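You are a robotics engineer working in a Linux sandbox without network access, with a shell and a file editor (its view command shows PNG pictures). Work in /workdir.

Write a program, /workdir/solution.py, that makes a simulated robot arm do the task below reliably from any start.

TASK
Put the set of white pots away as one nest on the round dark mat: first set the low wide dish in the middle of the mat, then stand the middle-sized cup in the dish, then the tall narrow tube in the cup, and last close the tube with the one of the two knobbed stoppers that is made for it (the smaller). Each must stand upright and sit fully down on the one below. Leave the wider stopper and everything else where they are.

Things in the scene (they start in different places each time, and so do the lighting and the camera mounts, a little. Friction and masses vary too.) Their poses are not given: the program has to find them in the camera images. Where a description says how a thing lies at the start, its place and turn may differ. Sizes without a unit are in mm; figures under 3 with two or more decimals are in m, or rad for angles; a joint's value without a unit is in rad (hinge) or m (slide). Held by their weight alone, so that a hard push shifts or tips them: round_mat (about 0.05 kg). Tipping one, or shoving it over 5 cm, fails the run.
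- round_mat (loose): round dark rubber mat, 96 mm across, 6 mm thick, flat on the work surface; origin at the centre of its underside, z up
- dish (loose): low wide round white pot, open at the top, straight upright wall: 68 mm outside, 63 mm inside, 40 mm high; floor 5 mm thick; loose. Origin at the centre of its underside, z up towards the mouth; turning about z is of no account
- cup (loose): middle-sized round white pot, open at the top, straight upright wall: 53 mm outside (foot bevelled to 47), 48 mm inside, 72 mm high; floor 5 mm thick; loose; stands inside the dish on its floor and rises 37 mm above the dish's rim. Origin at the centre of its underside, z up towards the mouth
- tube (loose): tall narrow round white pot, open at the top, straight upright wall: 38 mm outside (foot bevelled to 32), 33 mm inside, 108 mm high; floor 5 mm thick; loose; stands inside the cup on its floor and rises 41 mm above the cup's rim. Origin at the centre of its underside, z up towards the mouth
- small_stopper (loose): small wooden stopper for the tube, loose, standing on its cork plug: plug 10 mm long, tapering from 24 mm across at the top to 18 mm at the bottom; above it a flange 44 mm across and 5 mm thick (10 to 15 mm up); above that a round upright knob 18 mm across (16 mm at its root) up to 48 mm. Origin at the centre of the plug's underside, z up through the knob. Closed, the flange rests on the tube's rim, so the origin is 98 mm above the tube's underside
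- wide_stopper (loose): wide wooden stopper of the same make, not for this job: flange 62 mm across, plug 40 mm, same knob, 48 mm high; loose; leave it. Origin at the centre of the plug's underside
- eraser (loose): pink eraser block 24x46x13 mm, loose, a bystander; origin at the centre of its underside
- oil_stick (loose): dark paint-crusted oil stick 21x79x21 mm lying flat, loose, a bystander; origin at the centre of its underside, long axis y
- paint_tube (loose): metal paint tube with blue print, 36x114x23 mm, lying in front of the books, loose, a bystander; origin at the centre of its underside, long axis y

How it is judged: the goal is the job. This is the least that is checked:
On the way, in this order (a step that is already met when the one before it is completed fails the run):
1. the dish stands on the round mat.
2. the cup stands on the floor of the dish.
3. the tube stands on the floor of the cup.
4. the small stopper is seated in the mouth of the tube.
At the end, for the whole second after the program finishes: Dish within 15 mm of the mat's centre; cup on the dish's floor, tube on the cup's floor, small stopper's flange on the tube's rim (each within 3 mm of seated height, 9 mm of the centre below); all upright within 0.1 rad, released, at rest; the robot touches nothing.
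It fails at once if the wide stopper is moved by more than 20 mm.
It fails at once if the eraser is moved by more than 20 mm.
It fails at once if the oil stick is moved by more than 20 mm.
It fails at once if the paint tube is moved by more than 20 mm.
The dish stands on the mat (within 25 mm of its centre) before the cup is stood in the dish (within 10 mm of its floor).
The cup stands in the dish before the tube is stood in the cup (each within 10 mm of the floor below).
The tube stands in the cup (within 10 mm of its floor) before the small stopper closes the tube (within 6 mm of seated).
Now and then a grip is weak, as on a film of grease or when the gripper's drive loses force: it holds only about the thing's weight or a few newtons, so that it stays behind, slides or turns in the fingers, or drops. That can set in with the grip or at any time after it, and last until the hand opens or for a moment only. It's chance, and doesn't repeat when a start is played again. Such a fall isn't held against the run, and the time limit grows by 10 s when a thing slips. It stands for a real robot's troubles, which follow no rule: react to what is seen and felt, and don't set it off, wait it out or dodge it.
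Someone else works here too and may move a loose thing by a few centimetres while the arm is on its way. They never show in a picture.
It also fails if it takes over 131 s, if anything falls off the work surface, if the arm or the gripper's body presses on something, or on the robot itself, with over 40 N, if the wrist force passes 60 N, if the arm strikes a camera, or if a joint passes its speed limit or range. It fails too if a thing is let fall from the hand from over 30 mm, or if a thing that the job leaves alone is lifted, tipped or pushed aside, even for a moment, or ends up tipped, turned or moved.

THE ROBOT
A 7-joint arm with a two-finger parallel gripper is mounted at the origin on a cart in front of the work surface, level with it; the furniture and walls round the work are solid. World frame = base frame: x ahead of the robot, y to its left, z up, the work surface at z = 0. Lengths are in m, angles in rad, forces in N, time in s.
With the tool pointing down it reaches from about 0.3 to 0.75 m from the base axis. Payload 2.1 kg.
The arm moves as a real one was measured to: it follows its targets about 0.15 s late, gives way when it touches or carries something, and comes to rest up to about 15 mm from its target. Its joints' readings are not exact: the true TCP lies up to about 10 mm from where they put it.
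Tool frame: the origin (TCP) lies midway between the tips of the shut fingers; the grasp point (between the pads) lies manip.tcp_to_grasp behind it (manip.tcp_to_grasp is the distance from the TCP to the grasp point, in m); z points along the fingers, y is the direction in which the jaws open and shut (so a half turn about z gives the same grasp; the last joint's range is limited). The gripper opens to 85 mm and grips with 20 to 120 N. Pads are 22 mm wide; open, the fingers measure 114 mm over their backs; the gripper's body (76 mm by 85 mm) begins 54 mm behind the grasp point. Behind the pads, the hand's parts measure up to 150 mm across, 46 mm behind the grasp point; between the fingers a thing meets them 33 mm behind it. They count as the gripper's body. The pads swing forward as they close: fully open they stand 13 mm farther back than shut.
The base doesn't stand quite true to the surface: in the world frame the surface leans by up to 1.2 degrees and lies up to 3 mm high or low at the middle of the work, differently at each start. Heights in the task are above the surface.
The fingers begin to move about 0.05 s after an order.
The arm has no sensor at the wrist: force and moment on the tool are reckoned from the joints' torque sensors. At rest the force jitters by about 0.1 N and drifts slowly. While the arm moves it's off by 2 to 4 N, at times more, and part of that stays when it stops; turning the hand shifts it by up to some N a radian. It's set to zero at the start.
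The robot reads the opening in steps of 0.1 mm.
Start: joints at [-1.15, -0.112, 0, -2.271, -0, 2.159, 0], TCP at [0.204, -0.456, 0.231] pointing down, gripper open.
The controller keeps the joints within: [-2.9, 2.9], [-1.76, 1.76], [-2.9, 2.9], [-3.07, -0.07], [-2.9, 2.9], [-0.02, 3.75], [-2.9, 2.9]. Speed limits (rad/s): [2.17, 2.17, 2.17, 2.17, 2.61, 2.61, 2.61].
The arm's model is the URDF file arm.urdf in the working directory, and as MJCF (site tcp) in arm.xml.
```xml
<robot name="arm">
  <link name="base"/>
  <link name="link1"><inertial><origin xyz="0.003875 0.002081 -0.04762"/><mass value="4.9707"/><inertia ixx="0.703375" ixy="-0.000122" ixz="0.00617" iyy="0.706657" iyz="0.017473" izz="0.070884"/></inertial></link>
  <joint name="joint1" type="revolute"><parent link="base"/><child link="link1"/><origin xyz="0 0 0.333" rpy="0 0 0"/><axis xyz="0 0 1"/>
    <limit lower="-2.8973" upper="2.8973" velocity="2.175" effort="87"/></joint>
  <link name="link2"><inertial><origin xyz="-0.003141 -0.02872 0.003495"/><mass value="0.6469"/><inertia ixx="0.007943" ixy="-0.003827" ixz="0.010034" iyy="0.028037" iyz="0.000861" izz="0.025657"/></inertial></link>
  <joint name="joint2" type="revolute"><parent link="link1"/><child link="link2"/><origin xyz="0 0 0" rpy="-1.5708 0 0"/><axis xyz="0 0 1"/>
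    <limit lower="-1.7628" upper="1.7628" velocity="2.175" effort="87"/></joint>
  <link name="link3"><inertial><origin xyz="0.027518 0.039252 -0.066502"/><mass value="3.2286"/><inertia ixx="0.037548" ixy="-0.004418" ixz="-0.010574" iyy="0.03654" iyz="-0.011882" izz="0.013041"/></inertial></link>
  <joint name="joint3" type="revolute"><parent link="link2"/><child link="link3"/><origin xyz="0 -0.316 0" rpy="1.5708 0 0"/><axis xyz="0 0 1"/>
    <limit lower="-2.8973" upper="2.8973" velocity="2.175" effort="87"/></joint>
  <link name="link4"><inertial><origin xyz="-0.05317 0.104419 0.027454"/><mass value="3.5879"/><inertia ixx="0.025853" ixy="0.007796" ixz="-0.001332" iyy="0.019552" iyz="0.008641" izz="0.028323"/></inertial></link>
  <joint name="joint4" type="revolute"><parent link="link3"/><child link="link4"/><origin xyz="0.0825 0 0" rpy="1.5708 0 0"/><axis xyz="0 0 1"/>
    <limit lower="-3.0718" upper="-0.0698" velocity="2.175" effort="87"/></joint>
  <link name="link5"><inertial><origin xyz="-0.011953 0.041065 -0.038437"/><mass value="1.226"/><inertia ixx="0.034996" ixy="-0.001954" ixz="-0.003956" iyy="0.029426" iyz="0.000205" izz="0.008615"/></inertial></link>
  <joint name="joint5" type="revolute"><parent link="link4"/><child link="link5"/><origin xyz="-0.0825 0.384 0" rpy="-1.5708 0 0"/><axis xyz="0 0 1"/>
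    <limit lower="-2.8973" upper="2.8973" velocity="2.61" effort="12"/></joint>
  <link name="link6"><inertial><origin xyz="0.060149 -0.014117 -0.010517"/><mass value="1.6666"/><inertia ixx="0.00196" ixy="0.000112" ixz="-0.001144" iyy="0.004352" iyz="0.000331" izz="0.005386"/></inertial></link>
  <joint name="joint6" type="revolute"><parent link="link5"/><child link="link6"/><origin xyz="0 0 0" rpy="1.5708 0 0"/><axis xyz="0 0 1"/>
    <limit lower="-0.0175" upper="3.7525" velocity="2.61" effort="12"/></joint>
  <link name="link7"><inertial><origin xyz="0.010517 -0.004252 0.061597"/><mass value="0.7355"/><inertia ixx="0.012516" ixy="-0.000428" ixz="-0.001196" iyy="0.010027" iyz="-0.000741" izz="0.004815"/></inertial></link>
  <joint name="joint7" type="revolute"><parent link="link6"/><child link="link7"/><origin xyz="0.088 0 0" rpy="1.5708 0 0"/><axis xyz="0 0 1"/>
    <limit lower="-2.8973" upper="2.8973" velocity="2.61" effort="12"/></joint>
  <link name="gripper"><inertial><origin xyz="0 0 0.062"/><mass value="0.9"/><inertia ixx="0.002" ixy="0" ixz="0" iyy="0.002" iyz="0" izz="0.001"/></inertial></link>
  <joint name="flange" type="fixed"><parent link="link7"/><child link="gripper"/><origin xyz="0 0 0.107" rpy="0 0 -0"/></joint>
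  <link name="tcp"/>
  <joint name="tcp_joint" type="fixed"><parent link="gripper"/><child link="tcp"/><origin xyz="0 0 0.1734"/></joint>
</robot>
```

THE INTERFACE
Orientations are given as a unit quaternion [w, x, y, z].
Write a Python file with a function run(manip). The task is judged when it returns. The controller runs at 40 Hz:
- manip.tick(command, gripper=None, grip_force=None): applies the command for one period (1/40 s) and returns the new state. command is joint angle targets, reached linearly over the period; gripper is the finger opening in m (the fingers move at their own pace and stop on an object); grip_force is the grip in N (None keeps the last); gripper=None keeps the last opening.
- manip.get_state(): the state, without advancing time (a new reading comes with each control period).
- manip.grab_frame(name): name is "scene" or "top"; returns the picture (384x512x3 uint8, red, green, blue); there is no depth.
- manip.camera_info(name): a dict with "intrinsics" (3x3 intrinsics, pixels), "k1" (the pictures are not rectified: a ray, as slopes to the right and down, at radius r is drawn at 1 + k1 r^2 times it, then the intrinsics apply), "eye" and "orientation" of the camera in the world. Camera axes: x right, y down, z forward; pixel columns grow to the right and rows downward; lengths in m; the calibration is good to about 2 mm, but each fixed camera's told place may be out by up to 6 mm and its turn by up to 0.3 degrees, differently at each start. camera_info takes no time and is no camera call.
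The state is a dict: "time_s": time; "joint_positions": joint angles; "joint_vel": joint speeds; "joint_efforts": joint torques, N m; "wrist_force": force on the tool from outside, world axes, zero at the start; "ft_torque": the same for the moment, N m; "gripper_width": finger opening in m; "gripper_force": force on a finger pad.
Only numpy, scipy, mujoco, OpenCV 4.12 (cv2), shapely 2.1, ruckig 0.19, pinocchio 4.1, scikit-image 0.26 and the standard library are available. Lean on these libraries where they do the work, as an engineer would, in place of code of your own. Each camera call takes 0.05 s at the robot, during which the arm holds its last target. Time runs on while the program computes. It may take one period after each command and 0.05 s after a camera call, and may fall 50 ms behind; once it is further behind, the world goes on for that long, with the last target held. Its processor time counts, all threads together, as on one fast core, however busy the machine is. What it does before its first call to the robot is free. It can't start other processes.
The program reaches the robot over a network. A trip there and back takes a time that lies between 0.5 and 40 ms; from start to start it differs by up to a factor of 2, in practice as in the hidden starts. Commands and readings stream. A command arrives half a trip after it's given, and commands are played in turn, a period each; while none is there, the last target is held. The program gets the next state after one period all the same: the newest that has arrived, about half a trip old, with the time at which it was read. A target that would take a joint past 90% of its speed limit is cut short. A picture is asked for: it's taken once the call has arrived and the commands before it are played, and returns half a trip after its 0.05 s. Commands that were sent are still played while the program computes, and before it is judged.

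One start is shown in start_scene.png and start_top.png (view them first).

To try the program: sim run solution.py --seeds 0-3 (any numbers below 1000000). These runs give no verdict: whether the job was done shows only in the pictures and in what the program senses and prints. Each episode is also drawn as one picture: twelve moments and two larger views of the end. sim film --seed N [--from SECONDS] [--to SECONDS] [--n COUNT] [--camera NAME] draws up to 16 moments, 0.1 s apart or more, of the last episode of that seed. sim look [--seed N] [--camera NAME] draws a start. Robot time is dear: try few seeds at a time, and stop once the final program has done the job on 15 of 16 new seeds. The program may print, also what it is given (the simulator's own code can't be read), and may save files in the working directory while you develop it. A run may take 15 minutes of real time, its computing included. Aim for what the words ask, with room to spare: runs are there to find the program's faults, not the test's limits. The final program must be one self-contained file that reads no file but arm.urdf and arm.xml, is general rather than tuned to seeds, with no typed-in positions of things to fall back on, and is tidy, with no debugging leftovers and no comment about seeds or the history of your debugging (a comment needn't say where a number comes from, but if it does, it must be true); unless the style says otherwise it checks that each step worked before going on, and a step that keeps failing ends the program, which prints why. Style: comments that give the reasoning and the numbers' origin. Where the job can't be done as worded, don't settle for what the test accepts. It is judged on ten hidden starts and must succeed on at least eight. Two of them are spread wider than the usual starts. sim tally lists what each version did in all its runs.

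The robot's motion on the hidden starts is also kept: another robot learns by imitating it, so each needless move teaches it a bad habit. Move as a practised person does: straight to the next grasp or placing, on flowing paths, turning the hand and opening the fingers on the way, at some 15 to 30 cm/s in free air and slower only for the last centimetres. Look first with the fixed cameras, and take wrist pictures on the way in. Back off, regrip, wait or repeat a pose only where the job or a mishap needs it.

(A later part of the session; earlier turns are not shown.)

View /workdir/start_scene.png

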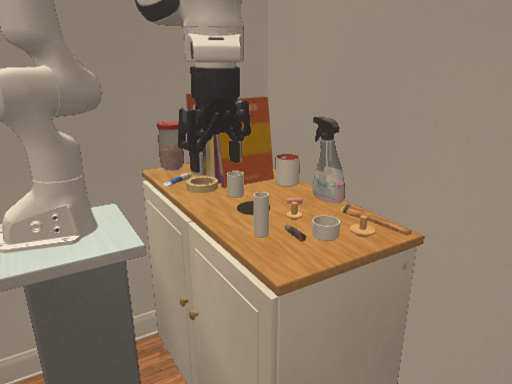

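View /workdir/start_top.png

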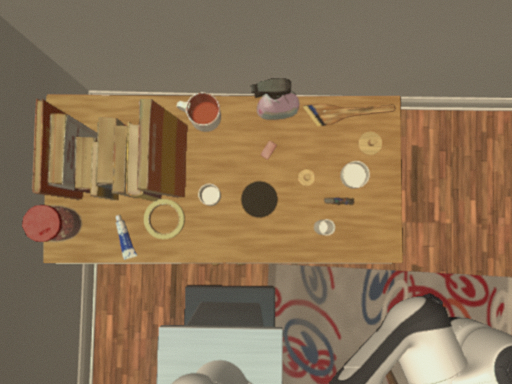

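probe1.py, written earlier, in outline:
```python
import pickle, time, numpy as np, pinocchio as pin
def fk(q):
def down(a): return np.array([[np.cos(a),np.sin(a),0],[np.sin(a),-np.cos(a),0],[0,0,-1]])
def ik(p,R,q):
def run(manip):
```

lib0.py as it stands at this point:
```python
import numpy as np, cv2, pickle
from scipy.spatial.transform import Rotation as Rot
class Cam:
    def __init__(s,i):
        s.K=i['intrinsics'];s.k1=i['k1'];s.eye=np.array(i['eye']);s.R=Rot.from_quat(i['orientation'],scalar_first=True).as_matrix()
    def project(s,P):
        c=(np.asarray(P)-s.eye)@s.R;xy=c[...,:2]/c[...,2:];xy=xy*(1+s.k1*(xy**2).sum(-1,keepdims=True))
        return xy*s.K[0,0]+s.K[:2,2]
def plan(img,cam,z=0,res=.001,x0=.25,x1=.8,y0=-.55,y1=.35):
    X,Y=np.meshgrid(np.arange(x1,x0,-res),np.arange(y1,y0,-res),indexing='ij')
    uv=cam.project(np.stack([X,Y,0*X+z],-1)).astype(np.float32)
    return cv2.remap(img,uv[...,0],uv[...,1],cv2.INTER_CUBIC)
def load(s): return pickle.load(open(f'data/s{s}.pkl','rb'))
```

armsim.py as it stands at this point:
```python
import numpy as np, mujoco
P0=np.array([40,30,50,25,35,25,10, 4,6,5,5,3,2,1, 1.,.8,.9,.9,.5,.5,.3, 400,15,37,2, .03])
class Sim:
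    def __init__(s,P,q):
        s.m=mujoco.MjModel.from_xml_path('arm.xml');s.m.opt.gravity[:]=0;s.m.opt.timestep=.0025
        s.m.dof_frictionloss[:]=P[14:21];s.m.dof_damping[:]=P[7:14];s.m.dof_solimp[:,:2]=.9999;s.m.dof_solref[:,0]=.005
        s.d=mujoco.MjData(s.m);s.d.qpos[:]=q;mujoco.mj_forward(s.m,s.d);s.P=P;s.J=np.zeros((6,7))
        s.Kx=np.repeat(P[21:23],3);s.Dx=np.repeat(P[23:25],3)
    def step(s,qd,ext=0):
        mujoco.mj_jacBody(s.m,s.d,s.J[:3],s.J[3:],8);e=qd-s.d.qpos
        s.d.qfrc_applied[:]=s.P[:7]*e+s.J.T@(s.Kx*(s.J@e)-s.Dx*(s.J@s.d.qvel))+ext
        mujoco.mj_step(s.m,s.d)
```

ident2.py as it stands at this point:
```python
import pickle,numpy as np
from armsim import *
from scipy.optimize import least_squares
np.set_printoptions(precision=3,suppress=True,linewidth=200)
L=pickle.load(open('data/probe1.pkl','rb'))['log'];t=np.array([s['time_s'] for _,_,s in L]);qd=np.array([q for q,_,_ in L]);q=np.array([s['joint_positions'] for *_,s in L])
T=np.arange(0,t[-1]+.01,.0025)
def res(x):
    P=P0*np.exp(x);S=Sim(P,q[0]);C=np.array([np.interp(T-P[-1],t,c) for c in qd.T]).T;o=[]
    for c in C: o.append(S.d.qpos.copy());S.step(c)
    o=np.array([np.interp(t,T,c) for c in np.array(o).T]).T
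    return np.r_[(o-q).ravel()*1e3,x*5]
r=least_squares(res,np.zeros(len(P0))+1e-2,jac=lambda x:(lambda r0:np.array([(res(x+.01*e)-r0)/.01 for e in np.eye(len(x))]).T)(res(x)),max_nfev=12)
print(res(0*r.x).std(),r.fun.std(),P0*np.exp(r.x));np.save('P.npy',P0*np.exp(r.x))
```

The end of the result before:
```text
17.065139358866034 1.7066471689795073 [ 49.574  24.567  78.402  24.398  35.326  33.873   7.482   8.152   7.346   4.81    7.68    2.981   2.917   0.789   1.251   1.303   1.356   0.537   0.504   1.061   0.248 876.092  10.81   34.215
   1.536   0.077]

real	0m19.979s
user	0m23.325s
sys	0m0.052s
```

```bash
cd /workdir; python -c "
from probe1 import *
from lib0 import *
d=pickle.load(open('data/probe1.pkl','rb'));c=Cam(d['info']['top'])
a=[]
for i in (5,6,9):
    s,t,st=d['pics'][i];p,R=fk(st['joint_positions']);u=c.project(p-R[:,2]*.365);x,y=u.astype(int)
    im=cv2.resize(t[y-36:y+36,x-36:x+36],None,fx=8,fy=8,interpolation=cv2.INTER_CUBIC)
    for h in (.34,.365,.39):
        w=(c.project(p-R[:,2]*h)-[x-36,y-36]+.5)*8;cv2.circle(im,tuple(w.astype(int)),3,(255,0,0))
    a.append(im)
b=[]
for s in (9,4,8):
    d=load(s);t=d['top'][100:292,200:392].astype(np.float32)
    b.append([cv2.resize(np.clip(f,0,255).astype(np.uint8),None,fx=3,fy=3,interpolation=0)[...,None].repeat(3,2) for f in ((t[...,2]-np.median(t[...,2]))*5+100, (lambda f:(f-np.median(f))*10+100)(t[...,2]-t[...,1]*.6))])
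cv2.imwrite('z.png',np.vstack([np.hstack(a),np.hstack([x[0] for x in b]),np.hstack([x[1] for x in b])])[...,::-1])
"
```

View /workdir/z.png

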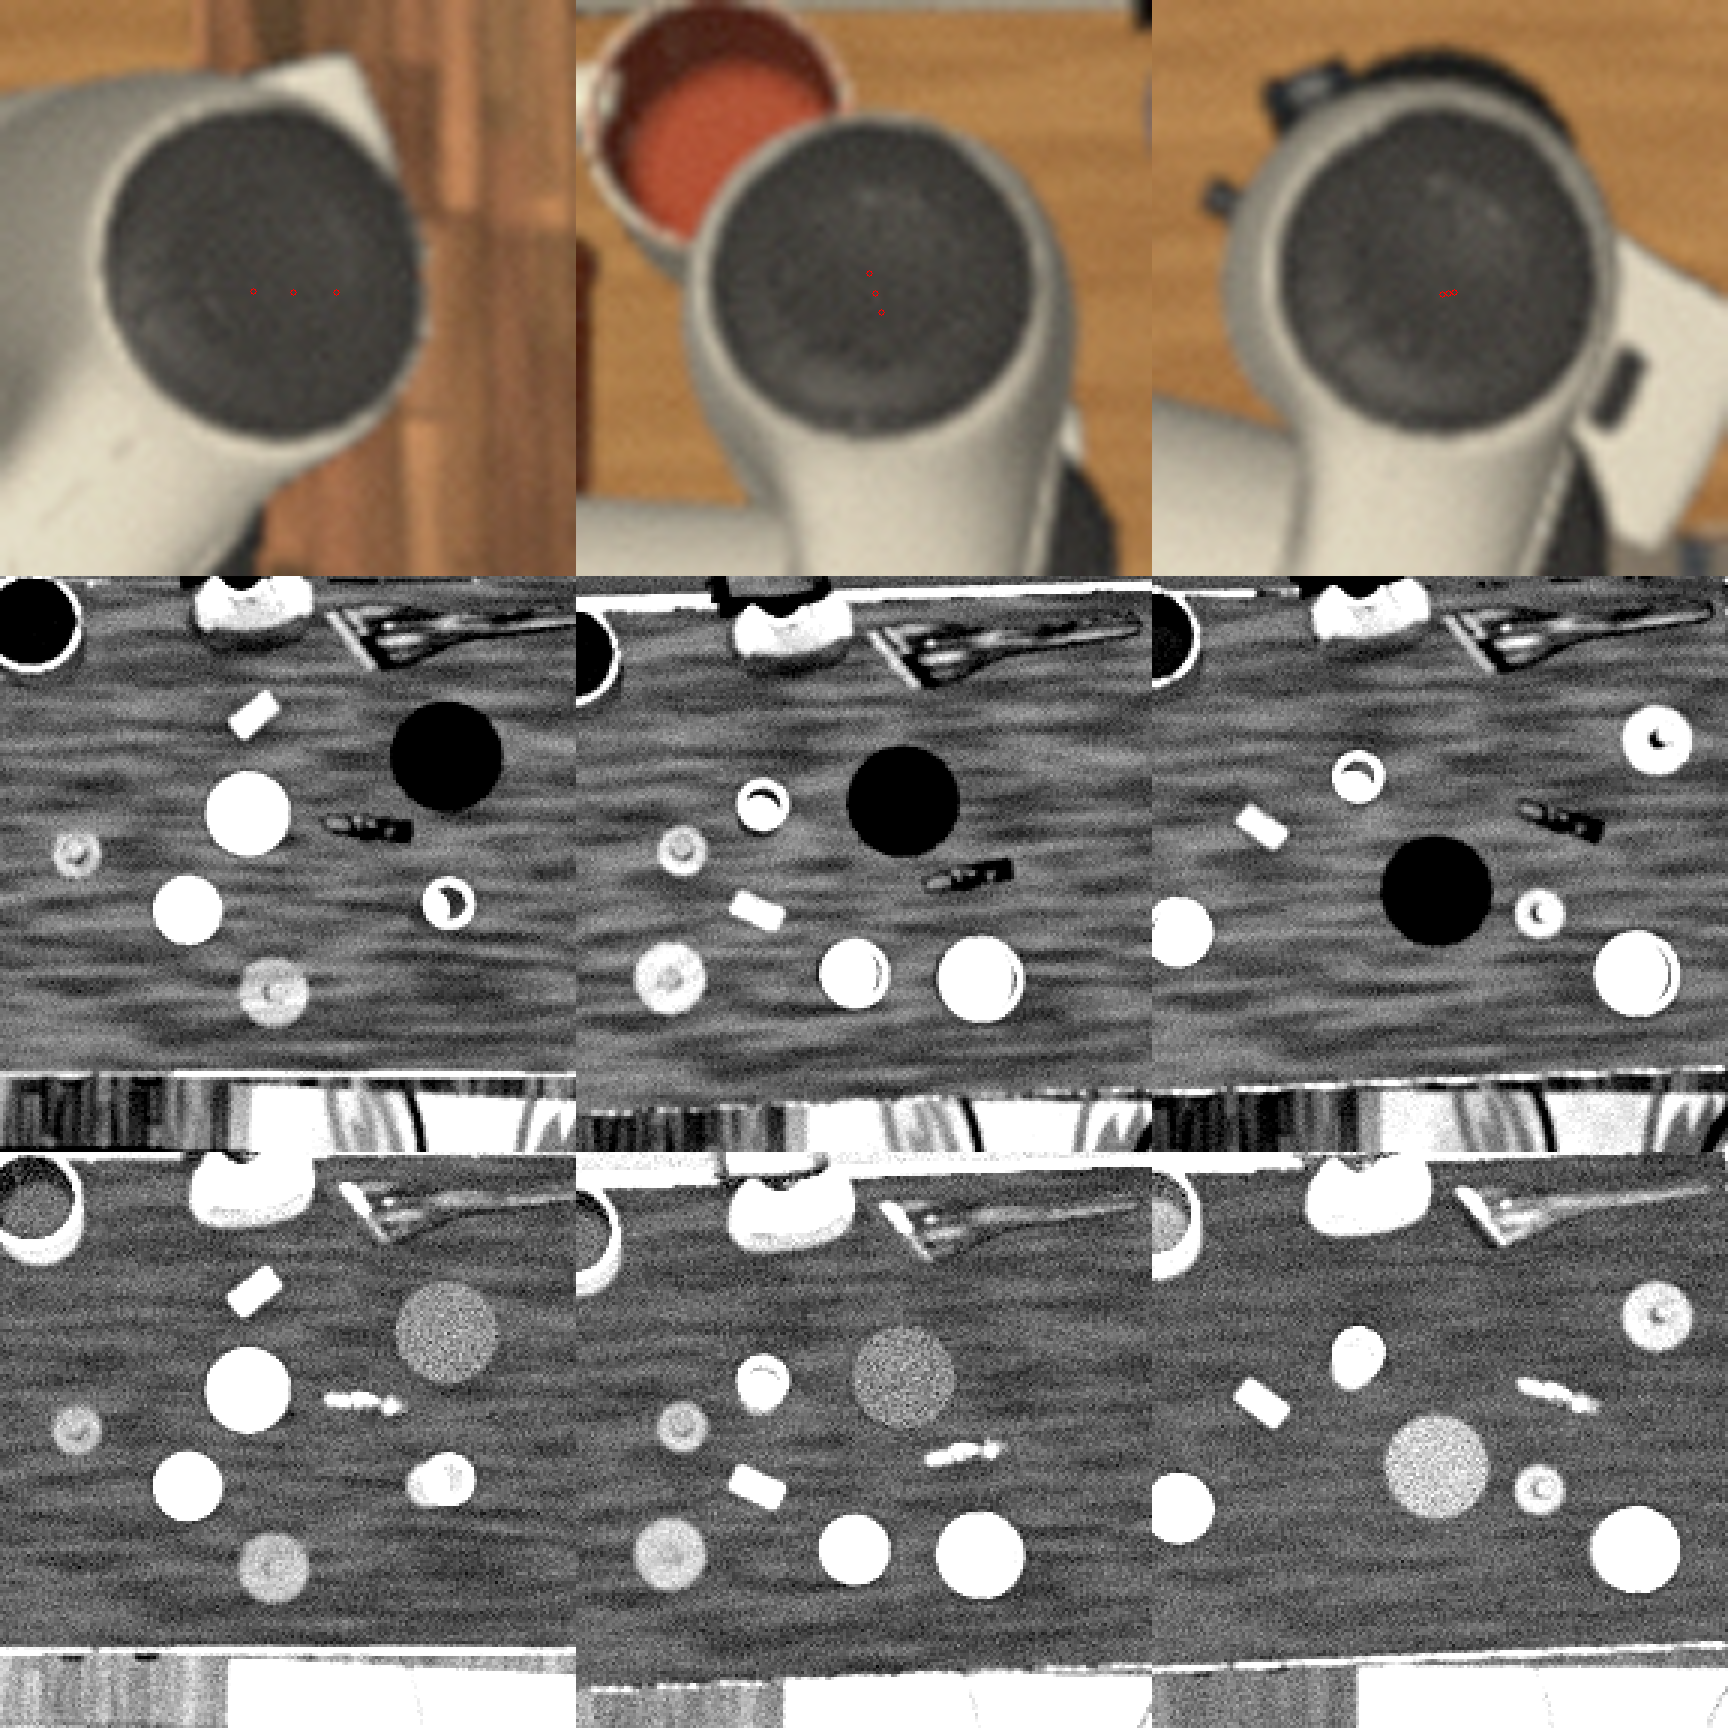

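```bash
cd /workdir; (for s in $(seq 24 79); do p=$(sim look --seed $s --camera top | awk '{print $2}'); mv $p looks/top_$s.png; done)
python -c "
import cv2,numpy as np
ims=[cv2.imread(f'looks/top_{s}.png')[80:280,150:420] for s in range(24,80)]
cv2.imwrite('z.png',np.vstack([np.hstack(ims[i*7:i*7+7]) for i in range(8)]))
b=[]
for s in (6,4,8,1):
    t=cv2.imread(f'looks/scene_{s}.png')[150:270,200:400,::-1].astype(np.float32)
    b.append(np.hstack([cv2.resize(np.clip((f-np.median(f))*k+110,0,255).astype(np.uint8),None,fx=3,fy=3,interpolation=0) for f,k in ((t[...,2],3), (t[...,2]-t[...,1]*.8,6),(t[...,2]-.45*t[...,0],2))]))
cv2.imwrite('z2.png',np.vstack(b))
"
```

View /workdir/z.png

View /workdir/z2.png

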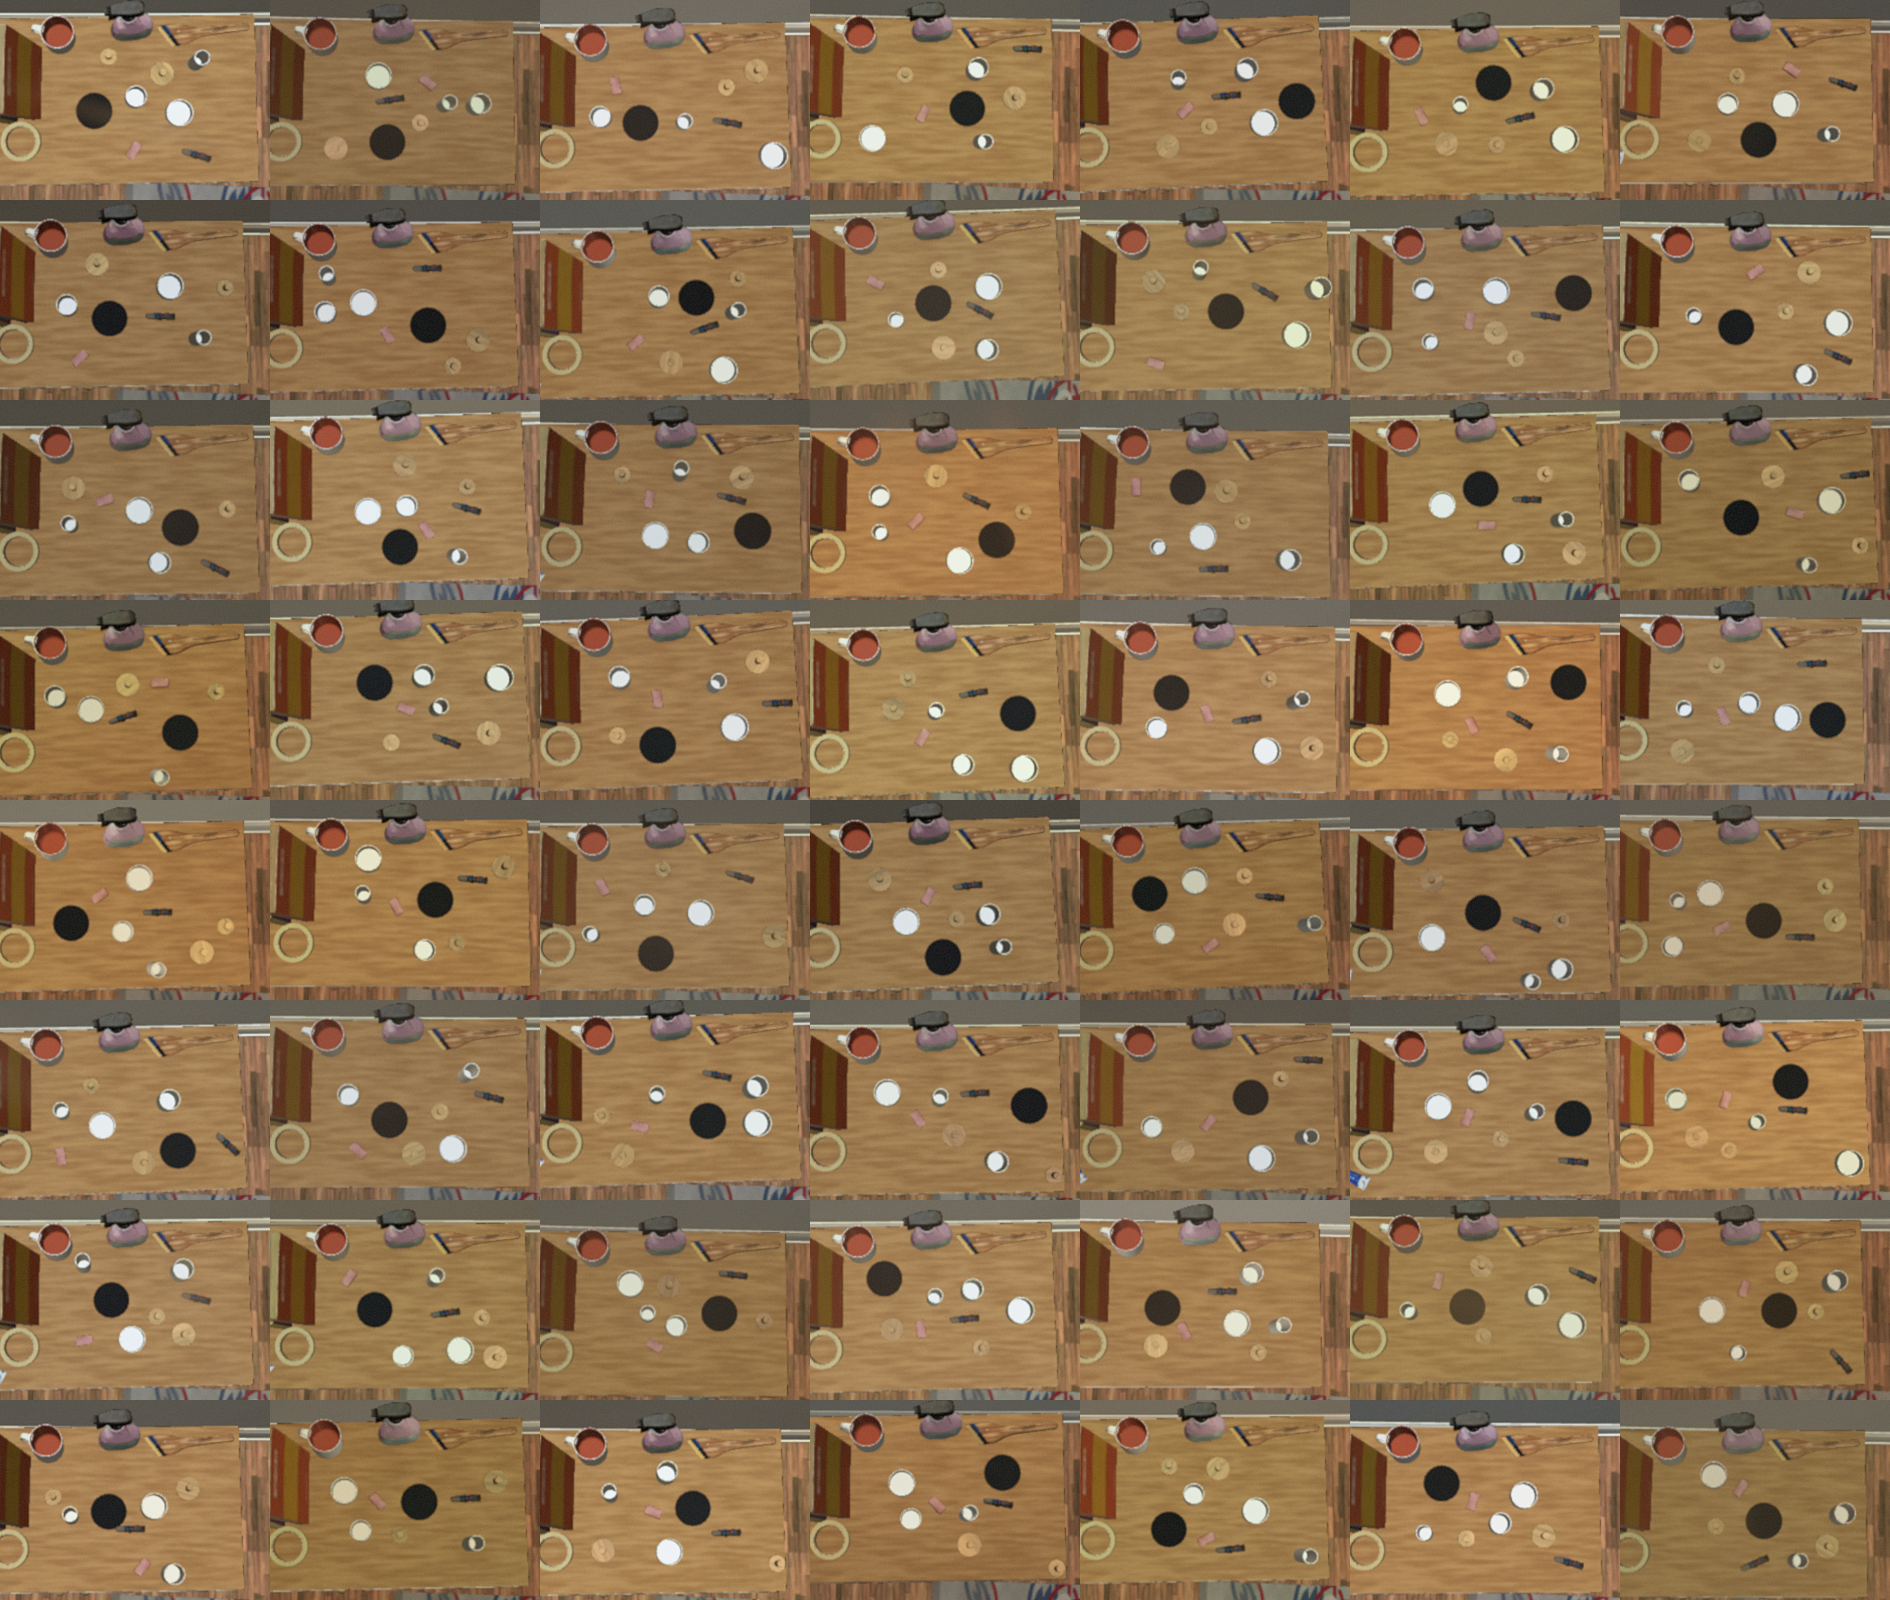

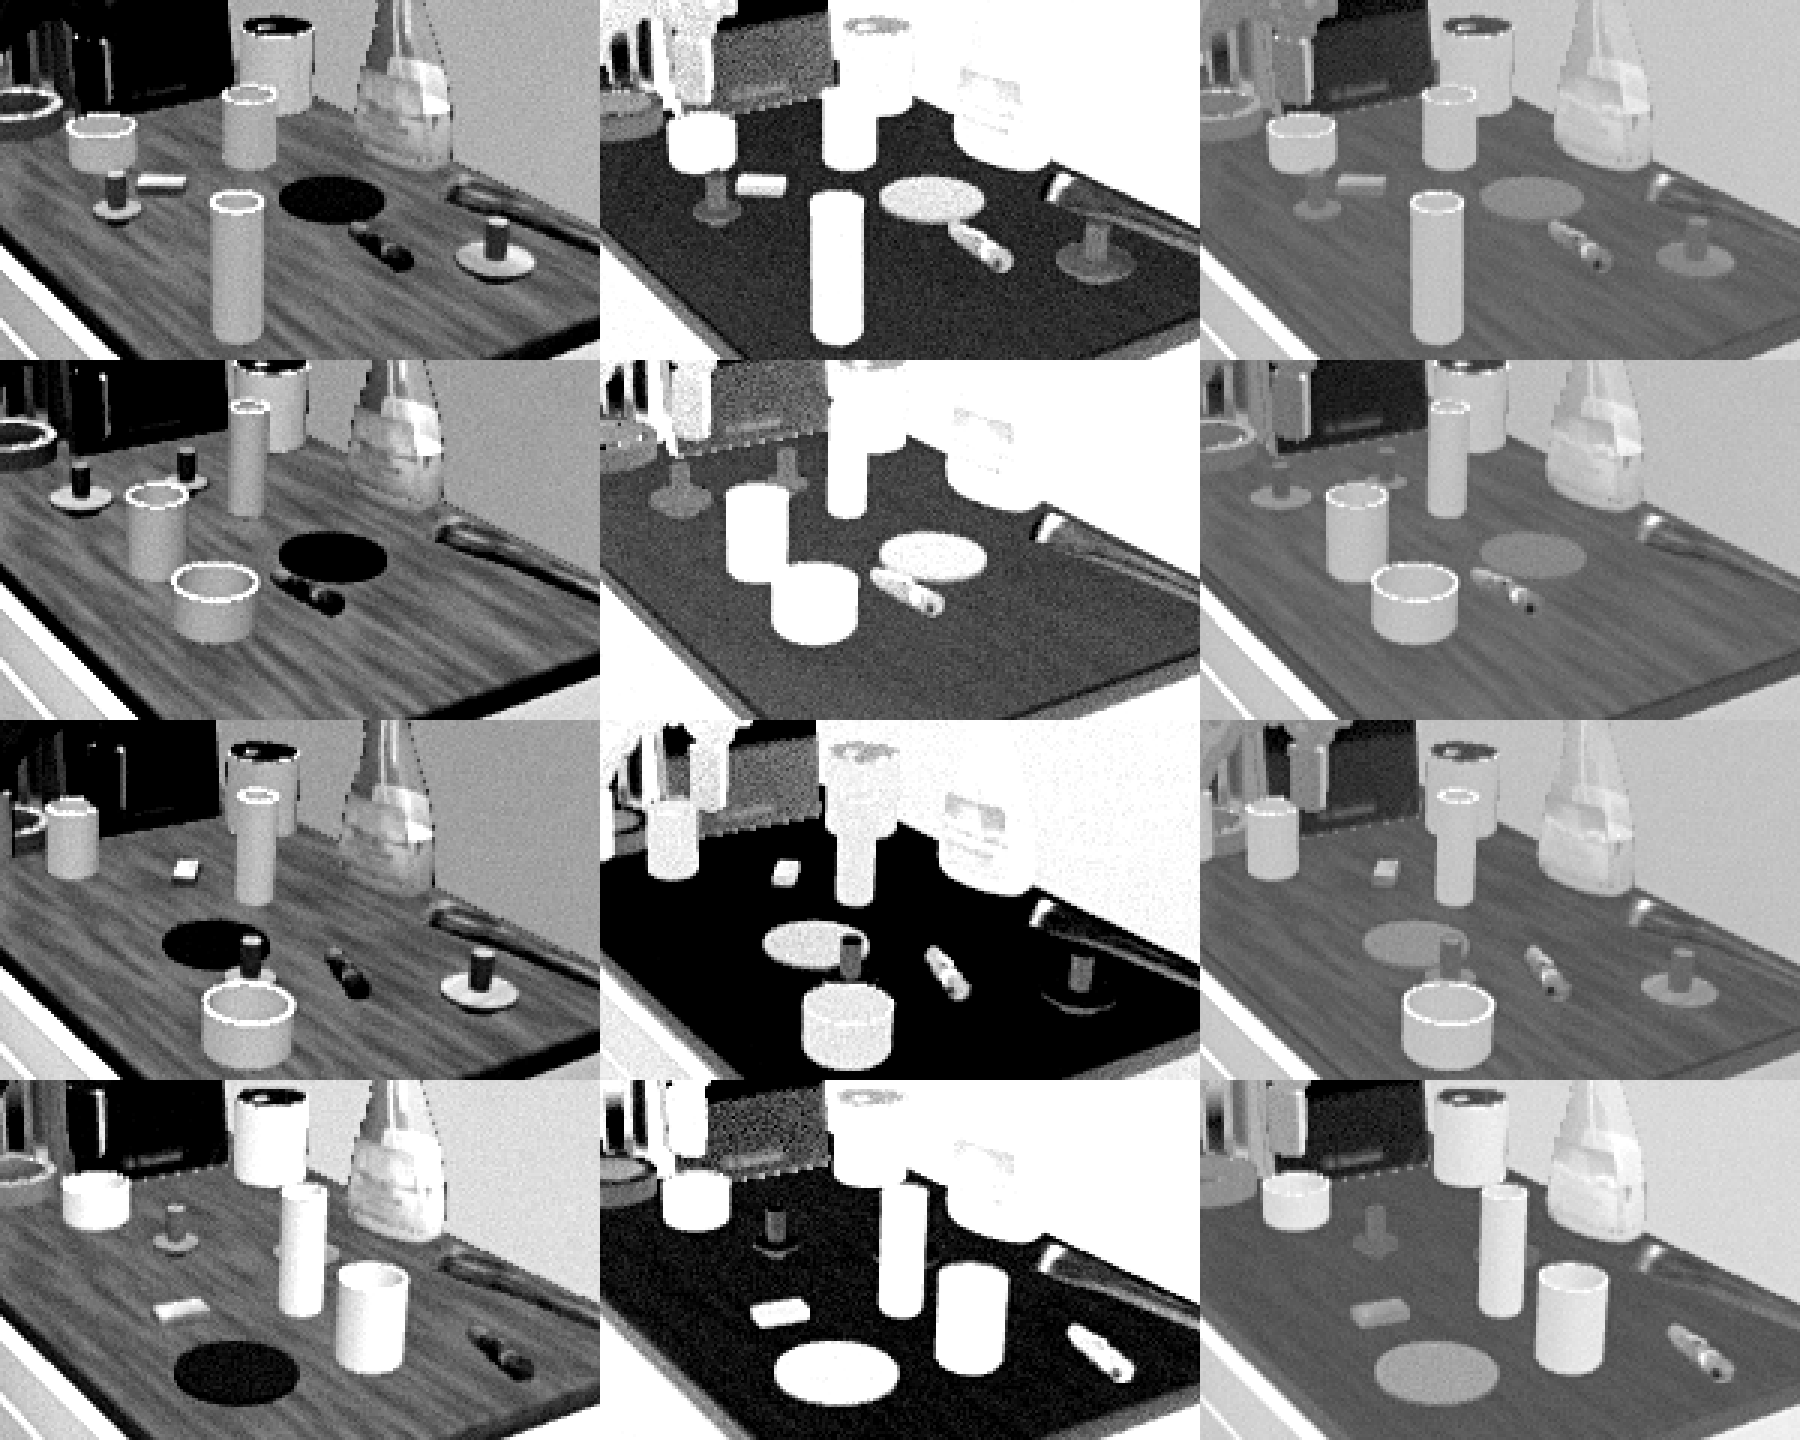

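```bash
cd /workdir; for s in 57 68 74 35 54 62; do p=$(sim look --seed $s --camera scene | awk '{print $2}'); mv $p looks/scene_$s.png; done
python -c "
import cv2,numpy as np
b=[]
for s in (57,68,74,35,54,62):
  row=[]
  for c,sl in (('top',np.s_[110:270,200:410]),('scene',np.s_[130:290,200:410])):
    t=cv2.imread(f'looks/{c}_{s}.png')[sl][...,::-1].astype(np.float32);t=cv2.GaussianBlur(t,(0,0),.7)
    px=(t if c=='top' else t[70:125,50:150]).reshape(-1,3);m=np.median(px,0);g=px[np.linalg.norm(px-m,axis=1)<20]
    for _ in range(3):
        m=g.mean(0);W=np.linalg.cholesky(np.linalg.inv(np.cov(g.T)));g=px[np.linalg.norm((px-m)@W,axis=1)<3.5]
    print(s,c,m.round(),np.sqrt(np.linalg.eigvalsh(np.cov(g.T))).round(2),np.linalg.eigh(np.cov(g.T))[1][:,2].round(2))
    odd=np.linalg.norm((t-m)@W,axis=2);pale=t[...,2]-(t[...,0]+t[...,1])*m[2]/(m[0]+m[1])
    row+=[odd*15,pale*8+80]
  b.append(np.hstack(row))
cv2.imwrite('z2.png',cv2.resize(np.clip(np.vstack(b),0,255).astype(np.uint8),None,fx=2,fy=2,interpolation=0))
"
```

View /workdir/z2.png

```text
57 top [146. 112.  72.] [0.37 0.45 7.35] [-0.58 -0.63 -0.52]
57 scene [199. 147.  87.] [0.42 1.01 7.97] [-0.6  -0.63 -0.5 ]
68 top [149. 116.  73.] [0.38 1.06 7.31] [-0.58 -0.63 -0.51]
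68 scene [182. 133.  76.] [0.56 0.91 6.5 ] [-0.61 -0.63 -0.47]
74 top [148. 114.  66.] [0.49 1.19 7.33] [-0.59 -0.65 -0.48]
74 scene [165. 111.  59.] [0.41 0.9  6.77] [-0.67 -0.61 -0.42]
35 top [160. 128.  82.] [0.4  0.71 7.51] [-0.58 -0.64 -0.51]
35 scene [185. 134.  70.] [0.59 1.48 7.07] [-0.63 -0.63 -0.46]
54 top [153. 121.  81.] [0.38 0.67 7.42] [-0.57 -0.62 -0.53]
54 scene [210. 158.  90.] [0.46 0.9  8.24] [-0.55 -0.66 -0.5 ]
62 top [157. 122.  79.] [0.37 0.44 8.12] [-0.58 -0.63 -0.52]
62 scene [192. 142.  90.] [0.39 0.9  7.44] [-0.59 -0.61 -0.53]
```

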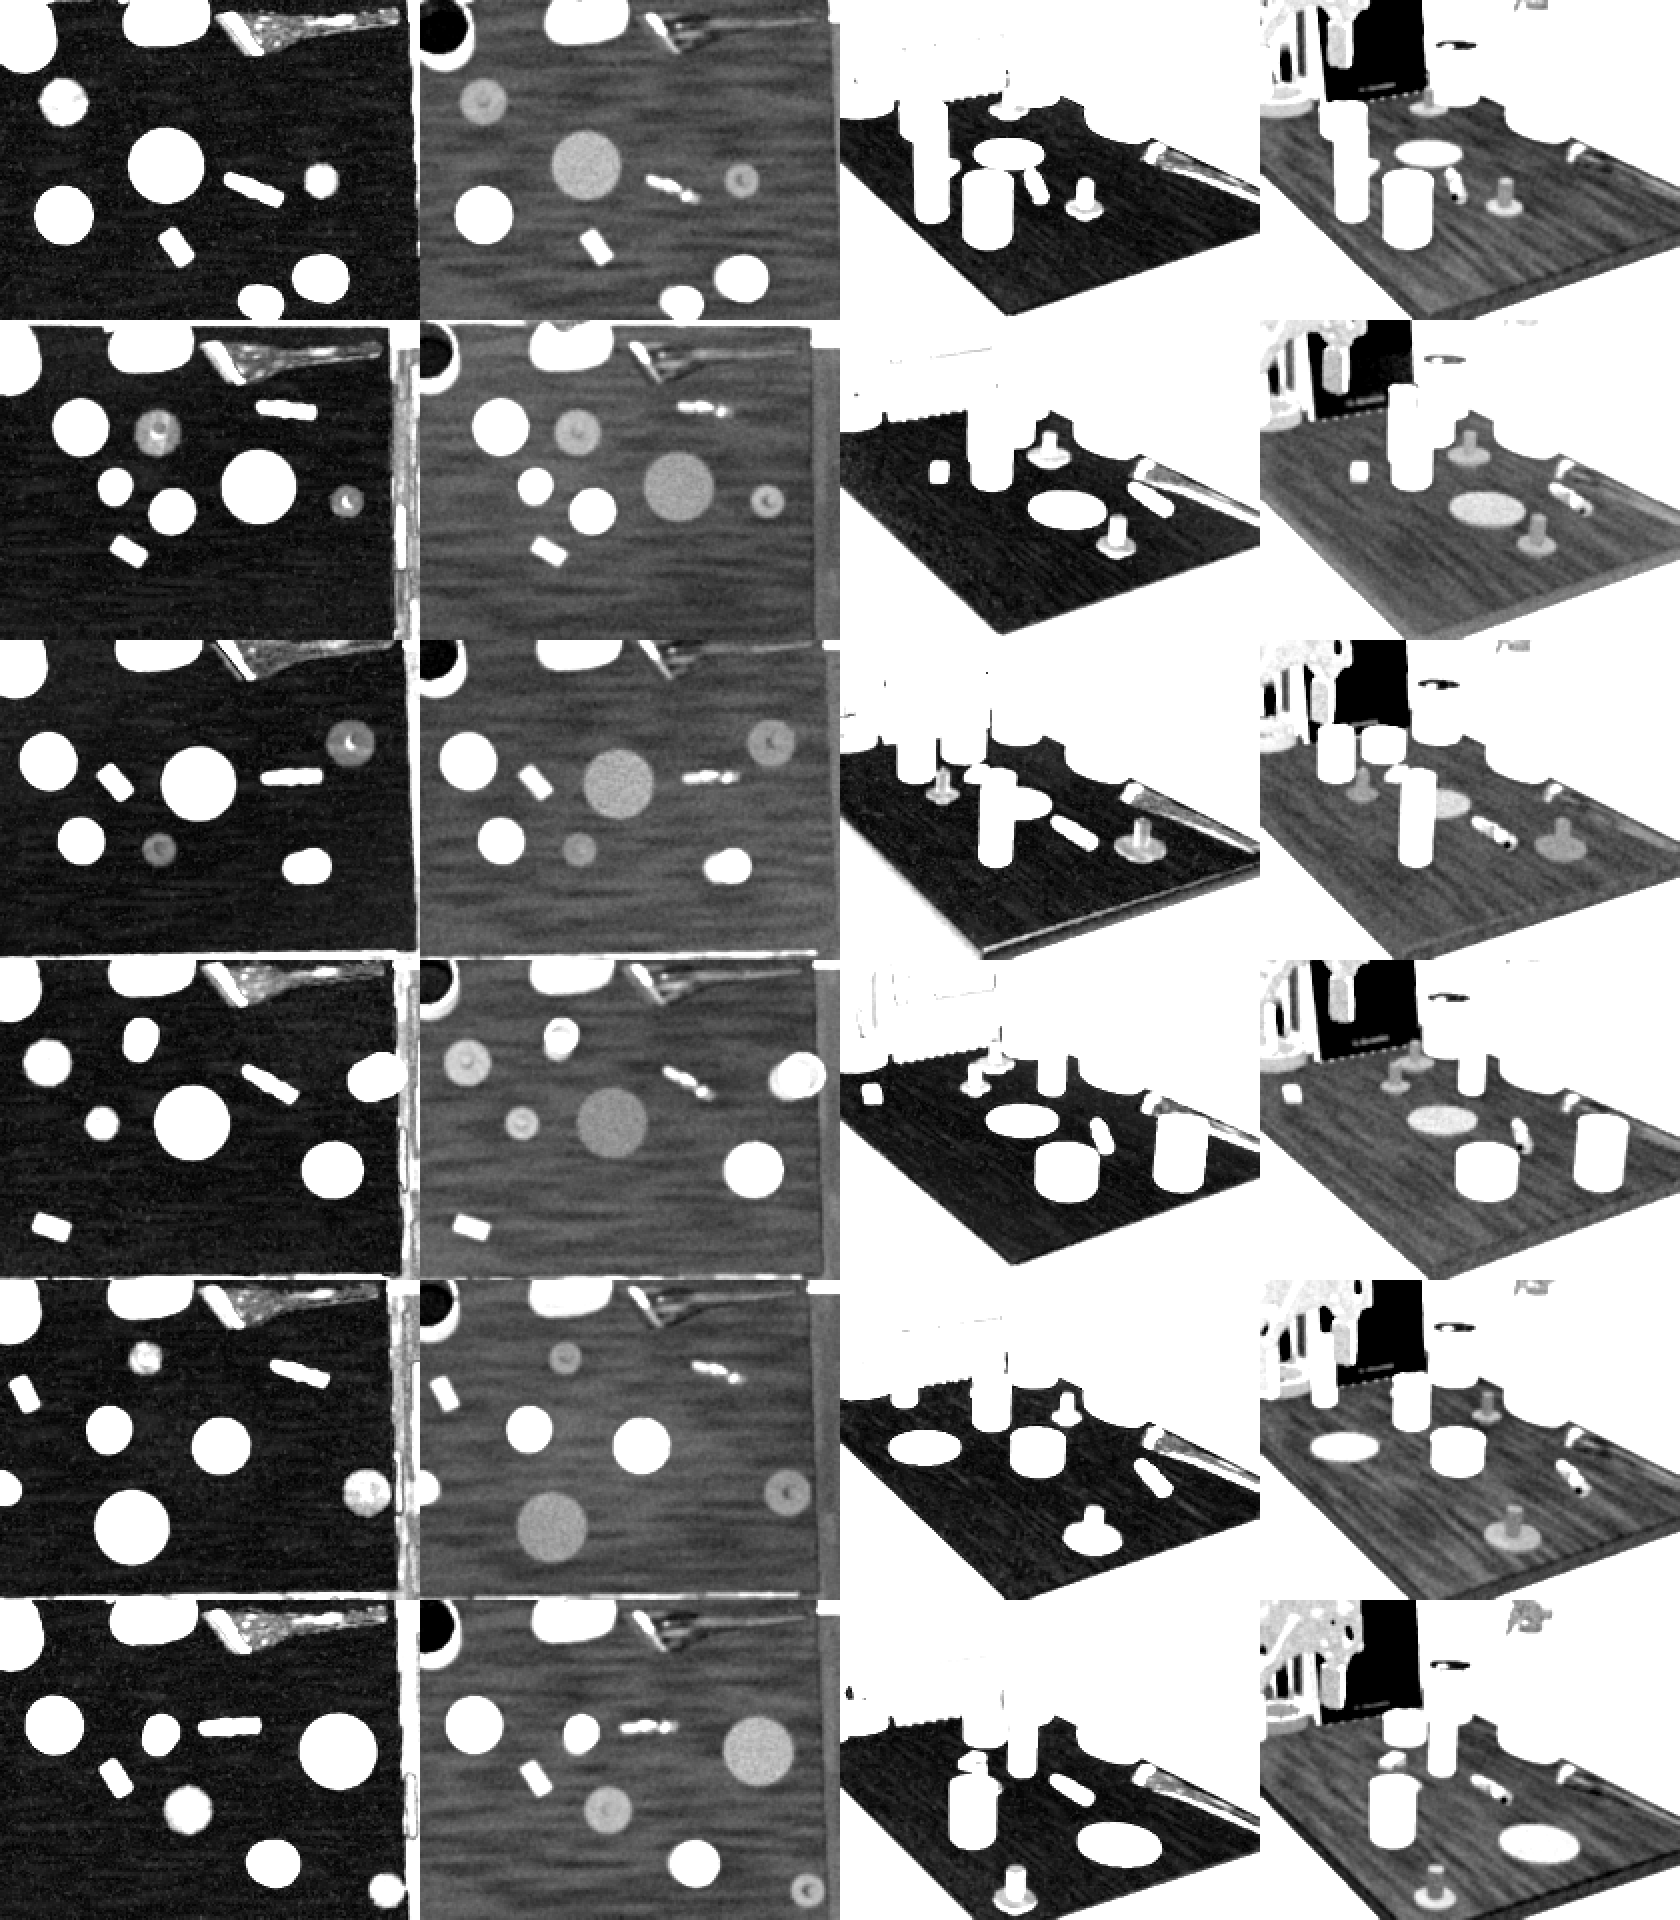

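```bash
cd /workdir; cat > tune.py <<'E'
from probe1 import *
from armsim import *
from collections import deque
P=np.load('P.npy');G=M.getFrameId('gripper')
KQ=np.array([50,25,70,25,35,33,8.]);KX=np.repeat([850,11.],3);DQ=np.array([8,7,5,7.5,3,3,.8]);DX=np.repeat([34,1.5],3);FR=np.array([1.25,1.3,1.35,.55,.5,1.05,.25])
def sim(beta,ff,kp,ki,lag,seed,sig=.002,v0=.1):
    r=np.random.default_rng(seed);Pp=P*np.exp(r.normal(0,.15,len(P)));delay=r.uniform(.055,.1)
    q=np.array([-1.15,-.112,0,-2.271,0,2.159,0]);S=Sim(Pp,q);x0=np.r_[fk(q)[0],-1.15]
    st=[(0,2.6,[.3,.4,0,.6]),(1.5,1.2,[0,0,-.17,0]),(2.8,.4,[.004,-.003,0,0]),(2.9,.8,[0,0,-.05,0]),(4.2,.8,[0,0,.1,0]),(4.5,1.6,[-.1,-.23,0,-.3]),(6.1,1,[0,0,-.07,0]),(7.6,.7,[0,0,.06,0]),(8,1.3,[.2,0,0,.3]),(9.3,.8,[0,0,-.05,0])]
    H=deque([q]*lag,maxlen=lag);I=np.zeros(7);z=np.zeros(7);T=[-1,0];C=[q,q];E=[];xp=x0
    for k in range(420):
        t=(k+1)/40;x=x0.copy()
        for a,b,d in st:
            s=np.clip((t-a)/b,0,1);x+=np.array(d)*s**3*(10-15*s+6*s*s)
        n=ik(x[:3],down(x[3]),q);dq=n-q;q=n;z+=(np.sign(dq)-z)*(1-np.exp(-abs(dq)/sig));sp=np.linalg.norm((x-xp)[:3])*40;xp=x
        J=pin.computeFrameJacobian(M,D,q,G,pin.LOCAL_WORLD_ALIGNED);K=np.diag(KQ)+J.T*KX@J;Dm=np.diag(DQ)+J.T*DX@J
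        e=H[0]-S.d.qpos;H.append(q);I+=ki*e/40/(1+(sp/v0)**2)
        C.append(q+np.linalg.solve(K,beta*Dm@dq*40+ff*FR*z)+kp*e+I);T.append(t)
        A=np.array(C[-8:]);TT=T[-8:]
        for j in range(10): S.step(np.array([np.interp(S.d.time-delay,TT,c) for c in A.T]))
        p,R=fk(S.d.qpos);E.append(np.r_[(p-x[:3])*1e3,np.hypot(*R[:2,2])*1e3])
    E=np.array(E);w=np.r_[136:160,250:300,380:420];h=np.hypot(*E[w,:2].T)
    return h.mean(),h.max(),abs(E[[152,288,408],2]).max(),E[w,3].max()
np.set_printoptions(precision=2,suppress=True)
for a,k in [((0,0,0,0,3),{}),((0,0,1,5,7),{}),((.9,.9,0,0,3),{}),((.9,.9,.5,4,3),{}),((.9,.9,.5,4,4),{}),((.9,.9,.8,5,4),{}),((.9,.9,.8,5,4),dict(v0=.04)),((.9,.9,.8,5,4),dict(v0=1)),((.9,.8,.8,5,4),dict(sig=.004)),((.5,.8,.8,5,6),{}),((.9,.8,1.2,7,4),{})]:
    print(a,k,np.mean([sim(*a,s,**k) for s in range(5)],0))
E
python tune.py
```

```bash
cd /workdir; cat > capfit.py <<'E'
from probe1 import *
from lib0 import *
from scipy.optimize import least_squares
from skimage.measure import find_contours
np.set_printoptions(precision=4,suppress=True)
d=pickle.load(open('data/probe1.pkl','rb'));c=Cam(d['info']['top']);obs=[]
for i in (5,6,7,8,9):
    s,t,st=d['pics'][i];q=st['joint_positions'].copy();q[6]=0;p,R=fk(q);u=c.project(p-R[:,2]*.35+R[:,0]*.004)
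    a=np.linspace(0,2*np.pi,60,endpoint=False);n=np.c_[np.cos(a),np.sin(a)];r=np.arange(16,24,.1)
    P=(u+n[:,None]*r[:,None]).astype(np.float32);f=cv2.remap(cv2.GaussianBlur(t.astype(np.float32).mean(2),(0,0),.7),P[...,0],P[...,1],cv2.INTER_CUBIC)
    k=(f[:,10:]-f[:,:-10]).argmax(1)+5;obs.append((p,R,u+n*r[k][:,None]))
def res(x):
    o=[]
    for p,R,e in obs:
        xy=(e-c.K[:2,2])/c.K[0,0];xy/=1+c.k1*(xy**2).sum(1,keepdims=True);ray=np.c_[xy,np.ones(len(xy))]@c.R.T
        Rc=R@pin.exp3(np.array([0,x[3],0]));ctr=p+R@x[:3];O=(c.eye-ctr)@Rc;V=ray@Rc;P=O-V*(O[2]/V[:,2:])
        o.append((np.hypot(P[:,0]/x[4],P[:,1]/x[5])-1)*33)
    return np.concatenate(o)
r=least_squares(res,[0,0,-.35,0,.033,.033],loss='soft_l1',f_scale=.3);print(r.x,np.median(abs(r.fun)))
c=Cam(d['info']['scene']);ims=[]
for i in (1,4,5,6):
    s,t,st=d['pics'][i];p,R=fk(st['joint_positions']);x,y=c.project(p-R[:,2]*.1).astype(int)
    im=cv2.resize(s[y-70:y+70,x-45:x+45],None,fx=5,fy=5,interpolation=cv2.INTER_CUBIC)
    a=np.linspace(0,2*np.pi,40)
    pts=[np.c_[.0375*np.cos(a),.0375*np.sin(a),a*0-h] for h in (.1734,.115)]+[np.array([[u*.011,v*.0425,-.013] for u in(-1,1) for v in (-1,1)])]
    for w in (c.project(p+np.vstack(pts)@R.T)-[x-45,y-70]+.5)*5: cv2.circle(im,tuple(w.astype(int)),1,(0,255,0))
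    ims.append(im)
cv2.imwrite('z.png',np.hstack(ims)[...,::-1])
E
python capfit.py
```

View /workdir/z.png

```text
(0, 0, 0, 0, 3) {} [ 5.91  9.46  1.06 22.14]
(0, 0, 1, 5, 7) {} [263.23 657.87 204.8  416.96]
(0.9, 0.9, 0, 0, 3) {} [1.89 3.36 3.8  5.99]
(0.9, 0.9, 0.5, 4, 3) {} [ 2.91  6.99  2.21 18.88]
(0.9, 0.9, 0.5, 4, 4) {} [ 2.6   6.28  1.38 15.39]
(0.9, 0.9, 0.8, 5, 4) {} [ 3.05  8.75  2.96 22.05]
(0.9, 0.9, 0.8, 5, 4) {'v0': 0.04} [ 2.43  6.26  2.65 15.8 ]
(0.9, 0.9, 0.8, 5, 4) {'v0': 1} [ 38.75 332.32  65.53 224.55]
(0.9, 0.8, 0.8, 5, 4) {'sig': 0.004} [ 2.98  8.9   3.4  21.67]
(0.5, 0.8, 0.8, 5, 6) {} [2.02 5.23 2.29 7.65]
(0.9, 0.8, 1.2, 7, 4) {} [ 540.17 1611.03  520.81  999.87]
```

```text
[ 0.0049 -0.002  -0.347  -0.222   0.0352  0.0336] 0.5261054597548599
```

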